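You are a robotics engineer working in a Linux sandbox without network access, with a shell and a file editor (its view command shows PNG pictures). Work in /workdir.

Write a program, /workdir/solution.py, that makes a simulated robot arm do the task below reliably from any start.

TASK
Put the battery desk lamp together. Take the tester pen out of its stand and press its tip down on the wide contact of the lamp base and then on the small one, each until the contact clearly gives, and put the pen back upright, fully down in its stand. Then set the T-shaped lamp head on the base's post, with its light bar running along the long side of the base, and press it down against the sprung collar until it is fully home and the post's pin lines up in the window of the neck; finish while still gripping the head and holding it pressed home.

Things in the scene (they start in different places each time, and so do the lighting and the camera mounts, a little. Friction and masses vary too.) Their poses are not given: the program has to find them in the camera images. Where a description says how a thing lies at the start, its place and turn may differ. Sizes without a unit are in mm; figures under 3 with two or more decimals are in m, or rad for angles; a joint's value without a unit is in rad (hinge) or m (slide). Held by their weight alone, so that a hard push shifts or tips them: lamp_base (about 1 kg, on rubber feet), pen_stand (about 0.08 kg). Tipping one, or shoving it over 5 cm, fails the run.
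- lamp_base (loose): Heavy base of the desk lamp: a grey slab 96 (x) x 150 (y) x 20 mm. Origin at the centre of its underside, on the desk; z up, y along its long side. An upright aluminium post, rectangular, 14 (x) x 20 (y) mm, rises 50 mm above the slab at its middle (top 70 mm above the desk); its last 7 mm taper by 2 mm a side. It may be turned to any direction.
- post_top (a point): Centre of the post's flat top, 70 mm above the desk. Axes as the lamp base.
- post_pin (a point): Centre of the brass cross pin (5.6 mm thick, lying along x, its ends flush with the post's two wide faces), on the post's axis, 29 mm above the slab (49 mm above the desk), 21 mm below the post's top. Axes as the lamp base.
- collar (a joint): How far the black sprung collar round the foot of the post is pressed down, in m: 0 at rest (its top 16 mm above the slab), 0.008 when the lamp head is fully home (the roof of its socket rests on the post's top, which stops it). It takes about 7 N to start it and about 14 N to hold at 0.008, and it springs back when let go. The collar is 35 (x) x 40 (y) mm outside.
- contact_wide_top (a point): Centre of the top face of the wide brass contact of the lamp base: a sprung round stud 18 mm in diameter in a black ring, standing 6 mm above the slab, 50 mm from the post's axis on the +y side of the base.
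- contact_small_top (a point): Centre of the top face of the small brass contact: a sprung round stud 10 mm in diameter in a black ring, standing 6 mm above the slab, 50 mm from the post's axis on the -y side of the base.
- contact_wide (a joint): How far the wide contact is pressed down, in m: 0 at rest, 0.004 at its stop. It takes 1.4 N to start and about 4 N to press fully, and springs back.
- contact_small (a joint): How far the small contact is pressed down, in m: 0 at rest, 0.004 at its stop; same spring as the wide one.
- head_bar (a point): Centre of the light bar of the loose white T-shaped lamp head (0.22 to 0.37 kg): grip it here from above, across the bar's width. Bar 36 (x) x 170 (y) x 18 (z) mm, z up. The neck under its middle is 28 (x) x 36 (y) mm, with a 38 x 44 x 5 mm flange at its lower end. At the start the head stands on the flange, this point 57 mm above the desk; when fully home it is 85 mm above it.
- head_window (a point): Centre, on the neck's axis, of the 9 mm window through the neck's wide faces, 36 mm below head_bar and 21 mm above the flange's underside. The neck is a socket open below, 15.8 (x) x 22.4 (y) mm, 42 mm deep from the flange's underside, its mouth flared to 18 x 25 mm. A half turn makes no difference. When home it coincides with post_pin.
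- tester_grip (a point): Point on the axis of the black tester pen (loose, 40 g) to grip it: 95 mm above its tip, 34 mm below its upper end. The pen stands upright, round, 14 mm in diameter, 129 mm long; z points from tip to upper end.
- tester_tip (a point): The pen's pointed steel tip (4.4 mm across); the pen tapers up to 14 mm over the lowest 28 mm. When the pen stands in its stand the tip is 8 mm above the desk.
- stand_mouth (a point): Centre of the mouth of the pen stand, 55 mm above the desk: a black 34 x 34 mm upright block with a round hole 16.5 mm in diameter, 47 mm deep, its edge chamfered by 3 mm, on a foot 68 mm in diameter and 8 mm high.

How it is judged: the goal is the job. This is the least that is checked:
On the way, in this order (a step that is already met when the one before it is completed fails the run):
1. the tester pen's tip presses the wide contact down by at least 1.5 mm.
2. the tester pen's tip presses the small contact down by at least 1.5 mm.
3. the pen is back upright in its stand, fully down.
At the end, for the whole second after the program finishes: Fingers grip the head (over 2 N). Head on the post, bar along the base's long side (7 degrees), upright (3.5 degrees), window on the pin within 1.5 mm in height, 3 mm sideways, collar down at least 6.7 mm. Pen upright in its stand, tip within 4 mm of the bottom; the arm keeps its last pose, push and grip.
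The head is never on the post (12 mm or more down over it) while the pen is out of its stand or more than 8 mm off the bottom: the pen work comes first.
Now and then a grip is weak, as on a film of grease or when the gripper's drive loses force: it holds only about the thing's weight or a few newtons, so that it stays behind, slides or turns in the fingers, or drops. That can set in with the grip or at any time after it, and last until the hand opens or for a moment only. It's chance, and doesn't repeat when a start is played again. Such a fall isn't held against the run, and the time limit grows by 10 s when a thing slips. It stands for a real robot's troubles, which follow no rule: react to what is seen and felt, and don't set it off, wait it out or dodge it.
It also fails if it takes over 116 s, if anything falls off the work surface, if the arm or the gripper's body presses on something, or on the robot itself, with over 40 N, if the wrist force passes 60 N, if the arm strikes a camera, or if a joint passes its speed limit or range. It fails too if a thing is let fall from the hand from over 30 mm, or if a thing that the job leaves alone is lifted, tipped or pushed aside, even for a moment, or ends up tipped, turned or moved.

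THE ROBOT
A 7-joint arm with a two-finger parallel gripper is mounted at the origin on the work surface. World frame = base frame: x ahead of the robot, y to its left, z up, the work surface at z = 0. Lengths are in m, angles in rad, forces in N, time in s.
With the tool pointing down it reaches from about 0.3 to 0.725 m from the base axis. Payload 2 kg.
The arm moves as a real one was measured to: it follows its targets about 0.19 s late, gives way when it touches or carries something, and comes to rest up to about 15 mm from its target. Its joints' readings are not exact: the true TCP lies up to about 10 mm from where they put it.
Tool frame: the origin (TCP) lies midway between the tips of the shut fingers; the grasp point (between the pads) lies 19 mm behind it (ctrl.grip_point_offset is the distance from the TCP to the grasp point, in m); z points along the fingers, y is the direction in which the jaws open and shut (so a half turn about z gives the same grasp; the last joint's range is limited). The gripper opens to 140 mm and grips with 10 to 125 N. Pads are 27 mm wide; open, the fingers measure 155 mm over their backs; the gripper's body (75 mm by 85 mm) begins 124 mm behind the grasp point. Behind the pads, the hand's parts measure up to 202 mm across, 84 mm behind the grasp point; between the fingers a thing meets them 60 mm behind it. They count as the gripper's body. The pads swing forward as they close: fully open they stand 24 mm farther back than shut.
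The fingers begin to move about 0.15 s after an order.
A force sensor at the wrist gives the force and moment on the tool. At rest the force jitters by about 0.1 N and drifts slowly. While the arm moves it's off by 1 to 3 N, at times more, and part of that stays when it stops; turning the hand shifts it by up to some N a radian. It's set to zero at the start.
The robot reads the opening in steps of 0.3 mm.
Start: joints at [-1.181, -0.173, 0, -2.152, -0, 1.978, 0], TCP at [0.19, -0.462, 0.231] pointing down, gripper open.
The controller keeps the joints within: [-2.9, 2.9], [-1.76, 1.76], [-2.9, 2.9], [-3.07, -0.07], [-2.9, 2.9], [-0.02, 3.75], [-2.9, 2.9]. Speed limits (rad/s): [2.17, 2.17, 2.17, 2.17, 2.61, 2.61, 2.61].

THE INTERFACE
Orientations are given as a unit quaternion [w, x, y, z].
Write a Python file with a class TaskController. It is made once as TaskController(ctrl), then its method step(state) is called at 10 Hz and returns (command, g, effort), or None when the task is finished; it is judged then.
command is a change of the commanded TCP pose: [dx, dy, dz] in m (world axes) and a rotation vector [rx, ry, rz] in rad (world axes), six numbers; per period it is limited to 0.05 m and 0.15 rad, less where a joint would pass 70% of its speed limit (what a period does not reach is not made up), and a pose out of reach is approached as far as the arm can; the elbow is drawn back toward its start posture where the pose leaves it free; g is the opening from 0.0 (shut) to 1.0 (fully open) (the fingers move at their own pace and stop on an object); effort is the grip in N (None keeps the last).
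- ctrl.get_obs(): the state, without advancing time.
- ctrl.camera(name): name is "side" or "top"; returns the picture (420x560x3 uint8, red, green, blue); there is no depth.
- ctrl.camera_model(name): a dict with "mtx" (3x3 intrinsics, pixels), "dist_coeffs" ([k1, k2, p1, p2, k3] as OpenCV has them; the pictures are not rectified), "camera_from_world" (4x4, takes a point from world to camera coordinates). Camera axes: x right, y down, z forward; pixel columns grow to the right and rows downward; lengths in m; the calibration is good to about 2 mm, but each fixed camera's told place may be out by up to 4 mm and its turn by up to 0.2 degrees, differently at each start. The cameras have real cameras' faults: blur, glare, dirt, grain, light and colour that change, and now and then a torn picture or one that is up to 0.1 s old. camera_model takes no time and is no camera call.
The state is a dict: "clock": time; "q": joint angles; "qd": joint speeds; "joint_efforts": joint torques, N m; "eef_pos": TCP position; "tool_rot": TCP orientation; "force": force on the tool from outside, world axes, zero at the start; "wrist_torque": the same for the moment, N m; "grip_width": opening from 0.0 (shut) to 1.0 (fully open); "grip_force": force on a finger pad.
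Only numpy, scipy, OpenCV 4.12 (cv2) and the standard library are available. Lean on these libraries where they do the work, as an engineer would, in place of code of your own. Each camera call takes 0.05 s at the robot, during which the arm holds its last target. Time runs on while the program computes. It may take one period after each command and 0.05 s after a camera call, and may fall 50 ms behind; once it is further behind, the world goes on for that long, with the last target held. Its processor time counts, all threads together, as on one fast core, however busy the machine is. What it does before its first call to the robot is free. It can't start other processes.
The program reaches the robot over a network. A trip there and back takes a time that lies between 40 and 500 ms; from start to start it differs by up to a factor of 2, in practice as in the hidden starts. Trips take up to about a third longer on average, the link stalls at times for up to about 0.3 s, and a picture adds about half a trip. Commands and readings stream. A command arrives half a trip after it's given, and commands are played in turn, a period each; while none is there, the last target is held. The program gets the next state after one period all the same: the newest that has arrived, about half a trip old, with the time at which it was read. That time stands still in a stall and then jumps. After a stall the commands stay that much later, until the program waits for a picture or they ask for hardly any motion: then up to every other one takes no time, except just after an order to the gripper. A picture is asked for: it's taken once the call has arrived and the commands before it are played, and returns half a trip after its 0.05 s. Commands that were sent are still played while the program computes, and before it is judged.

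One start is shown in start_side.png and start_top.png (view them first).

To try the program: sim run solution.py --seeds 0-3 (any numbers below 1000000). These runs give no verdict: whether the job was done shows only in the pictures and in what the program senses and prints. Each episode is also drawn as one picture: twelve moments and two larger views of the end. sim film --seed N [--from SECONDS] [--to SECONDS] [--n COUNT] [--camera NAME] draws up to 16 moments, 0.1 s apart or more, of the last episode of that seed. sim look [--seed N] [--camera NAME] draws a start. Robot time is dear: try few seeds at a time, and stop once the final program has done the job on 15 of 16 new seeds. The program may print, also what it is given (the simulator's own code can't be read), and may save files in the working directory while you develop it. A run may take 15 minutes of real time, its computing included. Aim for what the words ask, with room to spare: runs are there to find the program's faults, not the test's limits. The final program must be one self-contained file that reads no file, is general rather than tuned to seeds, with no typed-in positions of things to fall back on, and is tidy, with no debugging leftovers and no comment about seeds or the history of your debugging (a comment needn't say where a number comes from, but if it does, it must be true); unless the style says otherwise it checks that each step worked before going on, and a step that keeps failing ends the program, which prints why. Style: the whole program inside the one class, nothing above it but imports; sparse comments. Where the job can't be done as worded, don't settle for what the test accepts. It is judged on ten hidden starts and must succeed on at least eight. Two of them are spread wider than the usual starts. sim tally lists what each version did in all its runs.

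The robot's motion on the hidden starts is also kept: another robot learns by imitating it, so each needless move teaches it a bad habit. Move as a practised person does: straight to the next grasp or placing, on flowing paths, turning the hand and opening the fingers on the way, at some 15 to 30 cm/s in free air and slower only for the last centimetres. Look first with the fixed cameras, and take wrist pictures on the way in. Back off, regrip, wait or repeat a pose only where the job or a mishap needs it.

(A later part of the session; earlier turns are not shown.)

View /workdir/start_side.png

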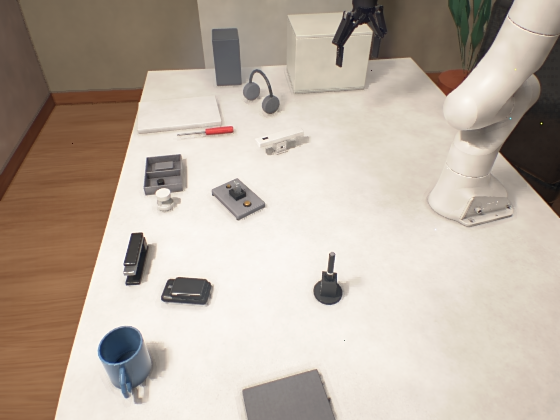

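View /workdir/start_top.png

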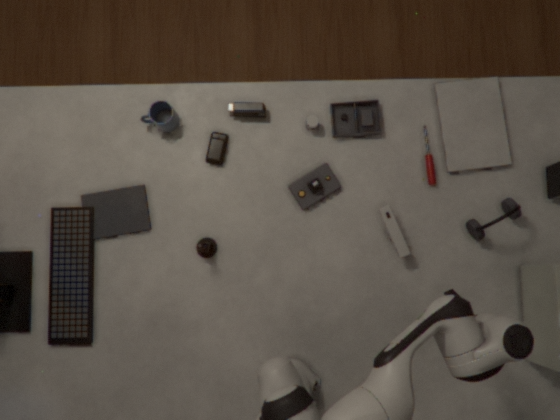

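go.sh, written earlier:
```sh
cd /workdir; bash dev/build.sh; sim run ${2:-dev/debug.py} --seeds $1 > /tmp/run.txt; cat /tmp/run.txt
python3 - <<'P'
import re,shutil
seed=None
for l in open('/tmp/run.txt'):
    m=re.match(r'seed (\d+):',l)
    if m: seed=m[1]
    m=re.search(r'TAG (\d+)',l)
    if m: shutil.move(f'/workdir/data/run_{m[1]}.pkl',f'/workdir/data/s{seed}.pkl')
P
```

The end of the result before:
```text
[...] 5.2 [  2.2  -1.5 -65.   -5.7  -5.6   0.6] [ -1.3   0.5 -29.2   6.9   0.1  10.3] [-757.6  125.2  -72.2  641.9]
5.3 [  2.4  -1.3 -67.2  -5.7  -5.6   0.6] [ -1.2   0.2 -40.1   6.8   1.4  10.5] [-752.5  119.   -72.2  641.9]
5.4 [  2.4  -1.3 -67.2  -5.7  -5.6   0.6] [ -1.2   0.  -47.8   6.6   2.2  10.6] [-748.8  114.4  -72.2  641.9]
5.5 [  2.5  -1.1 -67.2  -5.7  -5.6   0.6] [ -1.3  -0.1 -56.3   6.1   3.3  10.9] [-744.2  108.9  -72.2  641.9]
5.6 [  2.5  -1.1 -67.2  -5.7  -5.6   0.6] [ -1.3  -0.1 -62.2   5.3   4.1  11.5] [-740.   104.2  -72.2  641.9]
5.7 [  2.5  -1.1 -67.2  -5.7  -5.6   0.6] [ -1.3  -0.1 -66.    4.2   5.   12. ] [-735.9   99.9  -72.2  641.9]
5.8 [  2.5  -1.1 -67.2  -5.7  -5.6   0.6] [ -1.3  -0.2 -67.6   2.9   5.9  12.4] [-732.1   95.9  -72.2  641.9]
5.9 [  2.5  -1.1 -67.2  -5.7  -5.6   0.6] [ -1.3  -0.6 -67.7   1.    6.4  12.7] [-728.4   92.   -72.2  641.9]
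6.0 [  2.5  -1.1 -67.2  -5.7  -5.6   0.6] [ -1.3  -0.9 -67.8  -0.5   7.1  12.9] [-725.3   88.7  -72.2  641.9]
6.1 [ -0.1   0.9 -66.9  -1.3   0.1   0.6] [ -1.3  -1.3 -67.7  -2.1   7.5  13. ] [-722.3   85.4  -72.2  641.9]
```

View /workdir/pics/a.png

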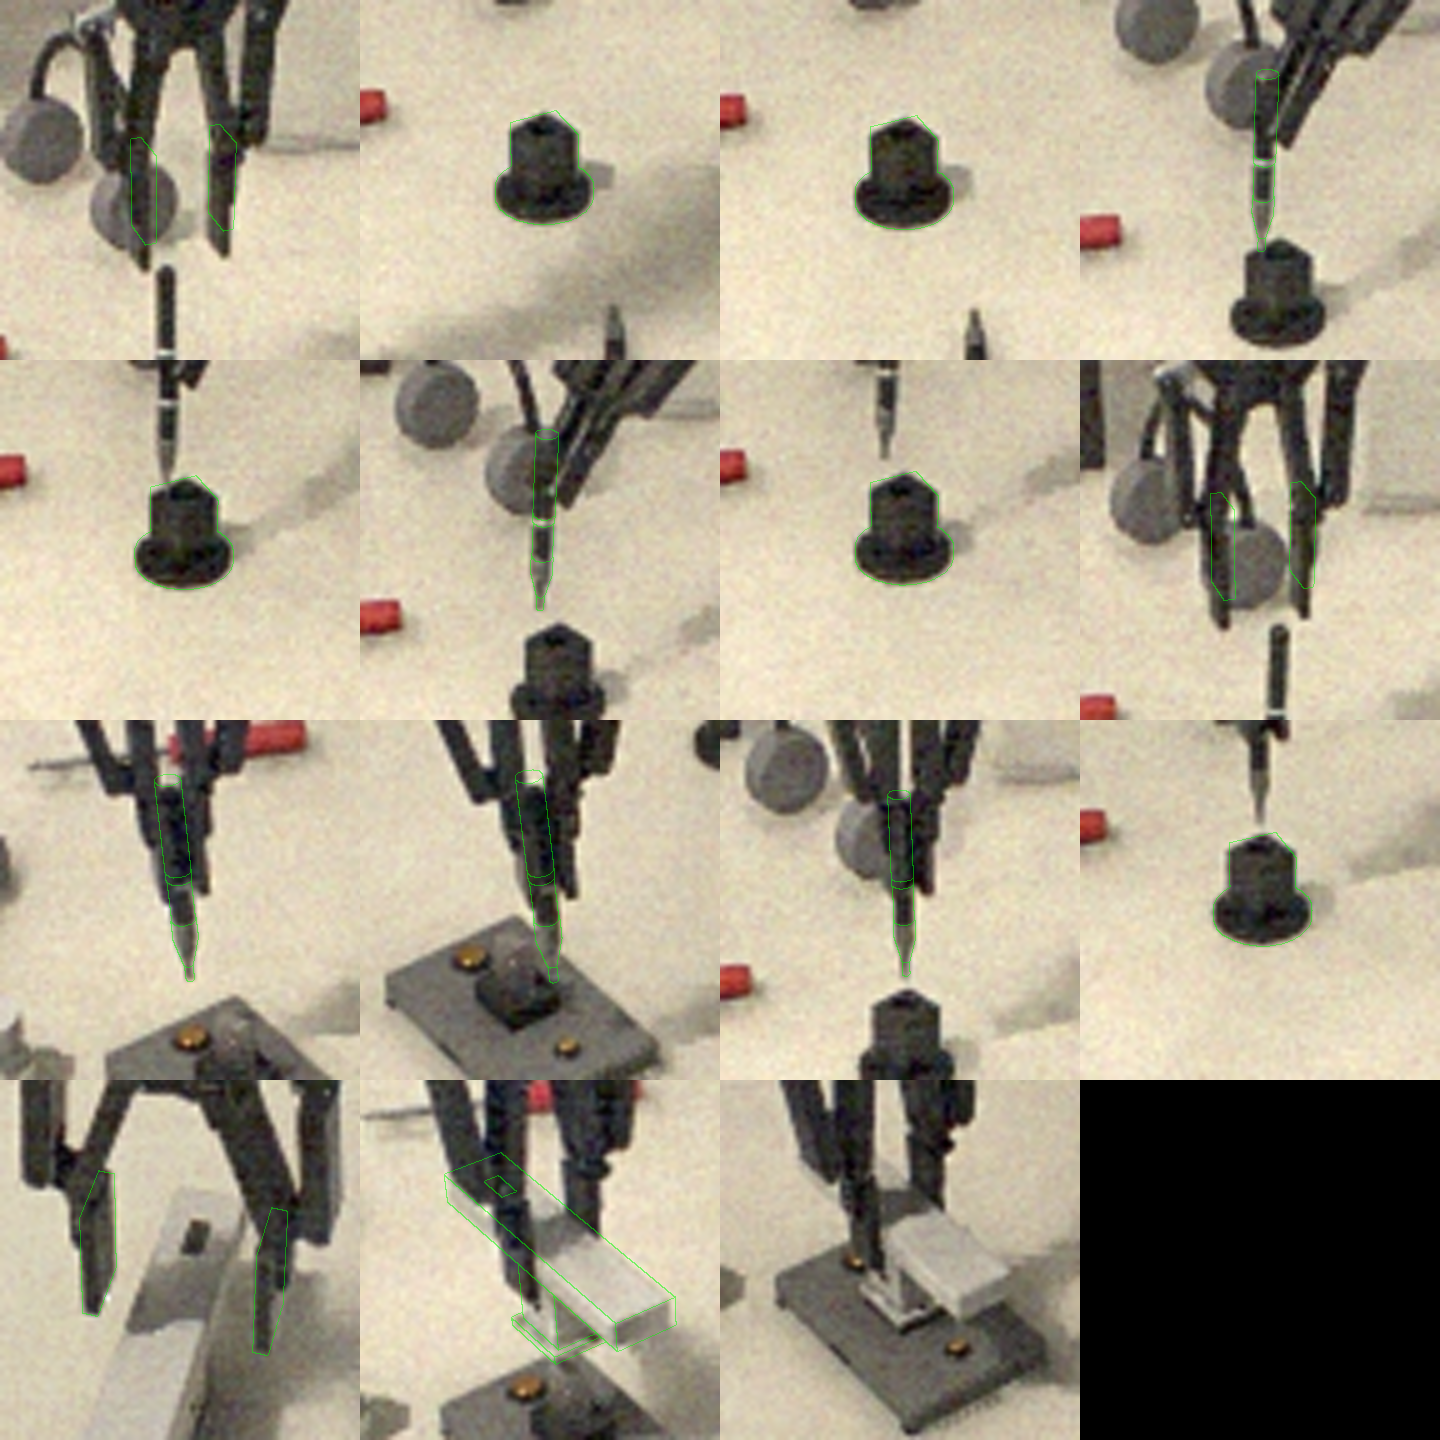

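```bash
cd /workdir/dev && wc -l p_*.py dbg.py && cat p_head.py p_job.py
```

```bash
cd /workdir/dev && cat p_move.py p_est.py
```

```bash
cd /workdir/dev && cat p_vision.py dbg.py; cat go.sh show.py
```

```text
  272 p_est.py
   79 p_head.py
  297 p_job.py
  175 p_move.py
  336 p_vision.py
   43 dbg.py
 1202 total
import cv2
import numpy as np
from scipy import ndimage
from scipy.spatial.transform import Rotation


class TaskController:
    """Tests the lamp base's contacts with the pen, then presses the lamp head home.

    Drawn models are fitted to the two cameras' pictures. A Kalman filter turns the fits and
    the heights felt by touch into the things' poses and the errors of cameras and joints.
    The job is a generator that yields one command per period.
    """

    class Failure(Exception):
        """A step keeps failing."""

    class Slip(Exception):
        """The thing is no longer held as it was gripped."""

    DT = 0.1
    OPEN = 0.14
    IMAGE = np.array([560, 420])
    BLUR = {"top": 0.9, "side": 0.6}
    CELL = 0.003
    SWITCH_Y = 0.056
    CAP = (0.0, 0.0, -0.42)
    # Modified Denavit-Hartenberg a, d and alpha (in quarter turns).
    LINKS = ((0, 0.333, 0), (0, 0, -1), (0, 0.316, 1), (0.0825, 0, 1),
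             (-0.0825, 0.384, -1), (0, 0, 1), (0.088, 0, 1))
    LIMITS = np.array([(-2.9, 2.9), (-1.76, 1.76), (-2.9, 2.9), (-3.07, -0.07), (-2.9, 2.9), (-0.02, 3.75), (-2.9, 2.9)])
    WRIST_TO_TCP = 0.3509
    GRIP_HEIGHT = {"pen": 0.095, "head": 0.057}
    WIDTH = {"pen": 0.012, "head": 0.034}
    FAST, NEAR = 0.28, 0.09
    STIFFNESS = 750.0
    PRESS = 24.0
    EFFORT = {"pen": 60.0, "head": 80.0}
    # Outward shift, rise and tilt by which the command leads the hand, as measured on the arm.
    LEAD = {"down": (0.0039, 0, -0.014), "up": (-0.0026, 0, 0.0005), "head": (0.0015, 0.007, -0.004)}
    STEER = np.array([0.003] * 3 + [0.03] * 3)

    def __init__(self, ctrl):
        cv2.setNumThreads(1)
        self._build_models()
        self.grid = np.dstack(np.mgrid[0:241, 0:441]) * self.CELL + [0.12, -0.66]
        radius = np.linalg.norm(self.grid, axis=2)
        self.reachable = (radius > 0.25) & (radius < 0.8)

        mount = [0.0025] * 3 + [0.002] * 3
        spreads = {"top": mount, "side": mount, "joints": [0.0045] * 7, "drift": [0.001] * 3,
                   "base": [0.05, 0.05, 0.5], "stand": [0.05, 0.05, 0.5], "head": [0.05, 0.05, 0.5],
                   "held": [0.0] * 6}
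        ends = np.cumsum([len(s) for s in spreads.values()])
        self.slot = {k: slice(end - len(s), end) for (k, s), end in zip(spreads.items(), ends)}
        self.P = np.diag(np.concatenate(list(spreads.values())) ** 2)
        self.x = np.zeros(len(self.P))

        self.ctrl = ctrl
        self.lens = {n: ctrl.camera_model(n) for n in ("top", "side")}
        self.grasp_point = np.array([0, 0, -ctrl.grip_point_offset])
        self.opening, self.effort = self.OPEN, 60.0
        self.holding = None
        self.cached = (None,)
        self.weak = self.slid = self.astride = self.on_post = False
        self.velocity, self.swing = np.zeros(6), 0.0
        self.untested = [0.05, -0.05]
        self.job = self._job()

    def step(self, state):
        self.state = state
        try:
            return next(self.job), self.opening / self.OPEN, self.effort
        except StopIteration:
            return None
        except self.Failure as reason:
            print(f"Stopped at {self.state['clock']:.1f} s: {reason}")
            return None

    # ------------------------------------------------------------------ the job

    def _job(self):
        self.command = self.home = self._read_hand()
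        self.posture = self.state["q"]
        self._survey()
        yield from self._persist(self._pen_work, self._recover_pen)
        yield from self._persist(self._head_work, self._recover_head)

    def _persist(self, work, recover):
        """Repeat work until it reports no trouble; recover looks for a thing that got away."""
        lost = False
        for _ in range(5):
            try:
                if lost:
                    yield from recover()
                lost = False
                trouble = yield from work()
            except self.Slip as slip:
                lost, trouble, self.holding = True, slip, None
                yield from self._brake()
            if not trouble:
                return
            self._note(trouble)
        raise self.Failure(f"{trouble}, and the tries are used up")

    def _note(self, trouble):
        print(f"{self.state['clock']:.1f} s: {trouble}")

    def _upright(self, point, yaw=None):
        return self._pose(point, [0, 0, self._yaw(self._where("held")) if yaw is None else yaw])

    def _pick(self, thing, source, z, yaw, hover, over):
        """Grip the thing, whose origin is z above that of source, from the given heights of approach."""
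        def grasp(rise):
            return self._hand_at(self._where(source)[:3, 3] + [0, 0, z + self.GRIP_HEIGHT[thing] + rise], yaw)

        self.holding, gape = None, self.WIDTH[thing] + 0.035
        if np.linalg.norm((self._where("hand") - grasp(0))[:2, 3]) < 0.012 and self.astride:
            self.opening = gape
            yield from self._wait(2)
            if self.command[2, 3] < self._reading_for(grasp(-0.004))[2, 3]:
                yield from self._travel(grasp(0.008))
            yield from self._wait(self.delay - 2)
        else:
            yield from self._travel(grasp(hover), over, over, gape)
            if not (yield from self._look(self._see_fingers)):
                raise self.Slip(f"the fingers cannot be seen over the {thing}")
            if thing == "pen":
                self._see_cap(self._picture("top"))
        _, stopped = yield from self._lower(grasp(0))
        if stopped:
            raise self.Slip(f"the fingers came down on the {thing}")
        yield from self._close(thing)
        self._note_grip(thing, source, z)

    def _close(self, thing):
        self.opening, self.effort = 0.0, self.EFFORT[thing]
        for _ in range(20):
            yield from self._wait(1)
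            if self._width() < self.WIDTH[thing] + 0.003 and (self.state["grip_force"] > 1 or self._width() < 0.004):
                break
        if abs(self._width() - self.WIDTH[thing]) > 0.005:
            raise self.Slip(f"the fingers missed the {thing}")
        self.holding, self.weak, self.slid, self.astride = thing, False, False, True
        self.closed_at = self.state["clock"]

    def _note_grip(self, thing, source, z):
        """The pads centre and square the thing; the rest of how it lies in the hand follows from where it was."""
        hand = self._where("hand")
        turn = np.pi / 2 * np.sign(self._wrap(self._yaw(self._where("head")) - self._yaw(hand)))
        self.gripped = (self._pose(turn=[np.pi, 0, 0]) @ self._pose(turn=[0, 0, turn])
                        @ self._pose([0, 0, -self.GRIP_HEIGHT[thing]]))
        self._reset("held", 0, [0.015, 0.0003, 0.015, 0.003, 0.05, 0.003])
        block, shove = self.slot[source], 0.002 * np.r_[hand[:2, 1], 0]
        self.P[block, block] += np.outer(shove, shove)

        def misfit(x):
            held = self._where("held", x)
            return np.r_[held[:3, 3] - self._where(source, x)[:3, 3] - [0, 0, z], held[:3, 2] @ hand[:3, 0]
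                         - held[2, 2] * hand[2, 0]]

        self._update(misfit, np.diag([0.0008, 0.0008, 0.0003, 0.015 if thing == "pen" else 0.005]) ** 2)

    def _lift(self, T, over, clear):
        """Carry the thing just gripped to T. If the grip weakens at once, set it back and return False."""
        was = self._where("held")
        if (yield from self._travel(T, over, clear, lifting=True)):
            return True
        yield from self._wait(self.delay)
        yield from self._lower(was)
        return False

    def _check_held(self):
        if not (yield from self._look(self._see_held)):
            self._note(f"the {self.holding} cannot be made out in the hand; going on by touch")

    # ------------------------------------------------------------------ the pen

    def _pen_work(self):
        place = self._where("stand")[:3, 3]
        sight = np.linalg.inv(self._camera("side"))[:3, 3] - place
        # Nearly across the line of sight, the jaws hide little, and a pen that turns in them shows it.
        yaw, = self._easiest_yaws((place, np.arctan2(sight[1], sight[0]) + 0.35))
        if self.untested:
            yield from self._pick("pen", "stand", 0.008, yaw, 0.072, 0.19)
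            if not (yield from self._lift(self._over_contact(0.075), 0.105, 0.1)):
                return "the grip on the pen is weak"
            while self.untested and (yield from self._test_contact()):
                self.untested.pop(0)
                if self.untested:
                    yield from self._travel(self._over_contact(0.075), 0.1, 0.06)
            yield from self._return_pen()
        return "the pen slips in the fingers" if self.untested else None

    def _over_contact(self, z):
        return self._upright(self._apply(self._where("base"), [0, self.untested[0], z]))

    def _test_contact(self):
        """Press the next contact to its stop, feeling for its sprung travel. False if the pen slips."""
        for attempt in range(3):
            if attempt:
                yield from self._travel(self._over_contact(0.065), 0.08, 0.05)
            yield from self._check_held()
            if self.slid:
                return False
            trace, stopped = yield from self._lower(self._over_contact(0.017), 0.029, lambda z: 5.2, 10.0)
            if not stopped:
                self._loosen("held", [0.002, 0, 0.008, 0, 0.03, 0])
                return False
            force = trace[:, 1] - np.median(trace[trace[:, 1] < 0.9, 1][-4:])
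            give = trace[np.flatnonzero(force < 1.1)[-1] + 1, 0] - trace[-1, 0]
            if trace[-1, 0] < 0.034:
                self._felt_height(0.0225, 0.0009)
            if 0.0008 < give < 0.006:
                return True
            self._note(f"the contact did not give as it should ({1000 * give:.1f} mm)")
            self._loosen("held", [0.001, 0, 0.003, 0, 0.05, 0])
        raise self.Failure("a contact does not give")

    def _return_pen(self):
        def tip(z):
            return self._upright(self._where("stand")[:3, 3] + [0, 0, z])

        def see(image):
            seen = self._see_held(image)
            return self._see_stand(image) and seen

        for _ in range(3):
            yield from self._travel(tip(0.08), 0.1, 0.07)
            yield from self._look(see)
            trace, stopped = yield from self._lower(tip(0.001), 0.01, lambda z: 2.5, 8.0, guided=0.035)
            if trace[-1, 0] < 0.018:
                seated = stopped and abs(trace[-1, 0] - 0.008) < 0.004
                self.holding, self.opening = None, self.WIDTH["pen"] + 0.035
                yield from self._wait(3)
                if not seated:
                    raise self.Slip("the pen was not felt to reach the bottom of its stand")
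                return
            self._note("the pen caught on its stand")
        raise self.Failure("the pen does not go into its stand")

    def _recover_pen(self):
        yield from self._rise()
        if self._pen_in_stand(self._picture("side")):
            return
        images = yield from self._stand_back()
        if not self._pen_in_stand(images["side"]):
            yield from self._stand_pen_up(self._find_fallen_pen(images))

    def _plan_righting(self, lying):
        """A slanted grasp of the lying pen, and a pose over the stand, that the joints can follow."""
        axis, up, plans = lying[:3, 2], np.array([0, 0, 1.0]), []
        for slant in np.radians([45, 35, 25]):
            for flip in (1, -1):
                hand = self._pose(lying[:3, 3] * [1, 1, 0] + 0.078 * axis + 0.0135 * np.sin(slant) * up)
                hand[:3, 1], hand[:3, 2] = flip * np.cross(up, axis), -np.cos(slant) * up - np.sin(slant) * axis
                hand[:3, 0] = np.cross(hand[:3, 1], hand[:3, 2])
                there, q = self._rehearse(self.state["q"], self._pose(0.05 * up) @ hand)
                for yaw in np.arange(8) * np.pi / 4 if np.isfinite(there) else []:
                    upright = self._pose(self._where("stand")[:3, 3] + 0.08 * up, [0, 0, yaw])
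                    over = upright @ np.linalg.inv(lying) @ hand
                    hides = over[:3, 2] @ self._camera("side")[2, :3] > 0.8
                    plans.append((there + self._rehearse(q, over)[0] + 3 * hides, hand, upright))
            if plans and np.isfinite(min(p[0] for p in plans)):
                return min(plans, key=lambda p: p[0])[1:]
        raise self.Failure("the pen has fallen where the arm cannot stand it up")

    def _stand_pen_up(self, lying):
        """Take the lying pen with the hand slanted to its upper end; slanted the other way, put it in the stand."""
        hand, upright = self._plan_righting(lying)
        yield from self._travel(self._pose([0, 0, 0.07]) @ hand, 0.16, 0.16, 0.036, pace=0.8)
        yield from self._wait(self.delay)
        _, stopped = yield from self._lower(self._pose([0, 0, -0.008]) @ hand, hand[2, 3] + 0.025, lambda z: 2.5, 8.0)
        if not stopped:
            raise self.Slip("the fingers did not feel the desk beside the pen")
        yield from self._send(np.array([0, 0, 0.004, 0, 0, 0]))
        yield from self._close("pen")
        self.gripped = self._pose(-self.grasp_point) @ np.linalg.inv(hand) @ lying
        self._reset("held", 0, [0.003, 0.0003, 0.003, 0.003, 0.06, 0.003])
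        yield from self._travel(self._pose([0, 0, 0.03]) @ upright, 0.15, 0.1, pace=0.6)
        yield from self._wait(self.delay)
        self._resync()
        yield from self._return_pen()
        self.astride = False
        yield from self._rise()

    def _rise(self):
        """Open, and get the fingers above anything that stands on the desk."""
        self.opening, self.astride = max(self.opening, self._width() + 0.01, 0.047), False
        yield from self._wait(2)
        hand = self._nudged(self.command, self._hand_error(self.x) - self._lead(self.command[:3, 3], "down"))
        hand[2, 3] = max(hand[2, 3], 0.165)
        yield from self._travel(hand, 0, hand[2, 3])
        yield from self._wait(2)

    def _stand_back(self):
        """Clear both cameras' view of the desk."""
        yield from self._travel(self.home, 0.2)
        return {n: self._picture(n) for n in self.lens}

    # ------------------------------------------------------------------ the head

    def _head_work(self):
        base = self._where("base")
        source, z = ("base", 0.036) if self.on_post else ("head", 0.0)
        stops = [(T[:3, 3], self._yaw(T) + np.pi / 2) for T in (self._where(source), base)]
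        grip_yaw, seat_yaw = self._easiest_yaws(*stops)
        yield from self._pick("head", source, z, grip_yaw, 0.05, 0.16)
        yaw = self._yaw(self._where("held")) + seat_yaw - grip_yaw
        yaw = self._yaw(base) + np.pi * round((yaw - self._yaw(base)) / np.pi)
        if not self.on_post:
            self._forget(self.models["head"], self._where("head"))
            if not (yield from self._lift(self._over_post(0.1, yaw), self._carrying_height(), 0.06)):
                return "the grip on the head is weak"
            yield from self._fit_on_post(yaw)
        else:
            self._loosen("drift", [0.0005] * 3)
            yield from self._lower(self._over_post(0.023, yaw), 0.04, lambda z: 18.0, self.PRESS, guided=0.064)
        return None if (yield from self._hold_home()) else "the head slips in the fingers or is not home"

    def _over_post(self, z, yaw):
        return self._upright(self._where("base")[:3, 3] + [0, 0, z], yaw)

    def _carrying_height(self):
        """Over the post, and over the pen as well if that stands in the way."""
        a, b, pen = (self._where(k)[:2, 3] for k in ("head", "base", "stand"))
        along = (pen - a) @ (b - a) / ((b - a) @ (b - a))
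        return 0.18 if 0 < along < 1 and np.linalg.norm(a + along * (b - a) - pen) < 0.12 else 0.115

    def _fit_on_post(self, yaw):
        """Slide the socket over the post and press; if it catches, try again to either side in depth."""
        depth = self._camera("side")[2, :2]
        for attempt, aside in enumerate((0, 0, 0.006, -0.006)):
            if attempt:
                yield from self._travel(self._over_post(0.1, yaw), 0, 0.08)
            yield from self._check_held()
            target = self._pose([*(aside * depth), 0]) @ self._over_post(0.023, yaw)
            trace, stopped = yield from self._lower(target, 0.075, lambda z: 18.0 if z < 0.042 else 5.5,
                                                    self.PRESS, guided=0.064)
            if np.any((trace[:, 0] < 0.06) & (trace[:, 1] < 3.0)):
                self.on_post = True
                self.x[self.slot["head"]] = [*target[:2, 3], yaw]
                return
            self._note("the head caught on the post")
            if stopped and trace[-1, 0] > 0.066:
                self._felt_height(0.07, 0.001)
        raise self.Failure("the head does not go onto the post")

    def _hold_home(self):
        """Build up the push. Home is a dead stop at the right height under more than the collar's force."""
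        trace = []
        for _ in range(30):
            felt, z = self.state["force"] - self.unloaded, self._where("held")[2, 3]
            if z < 0.024:
                return False
            if felt[2] > 17:
                trace.append(z)
            else:
                trace = []
            if len(trace) > self.delay and felt[2] > 19 and np.ptp(trace[-self.delay:]) < 0.0006:
                return z < 0.031 and self.state["grip_force"] > 0.5 * self.effort
            twist = self._ease(felt)
            twist[2] = -max(self.PRESS - 2 - felt[2], 0) / (self.STIFFNESS * 1.5 * self.delay)
            yield from self._send(twist)
        return False

    def _recover_head(self):
        yield from self._rise()
        if self._see_head_nearby(self._picture("side")):
            return
        images = yield from self._stand_back()
        if self._see_head_nearby(images["side"]):
            return
        self.on_post = False
        if not self._enter("head", self._find_head(images)):
            raise self.Failure("the head has fallen over")
```

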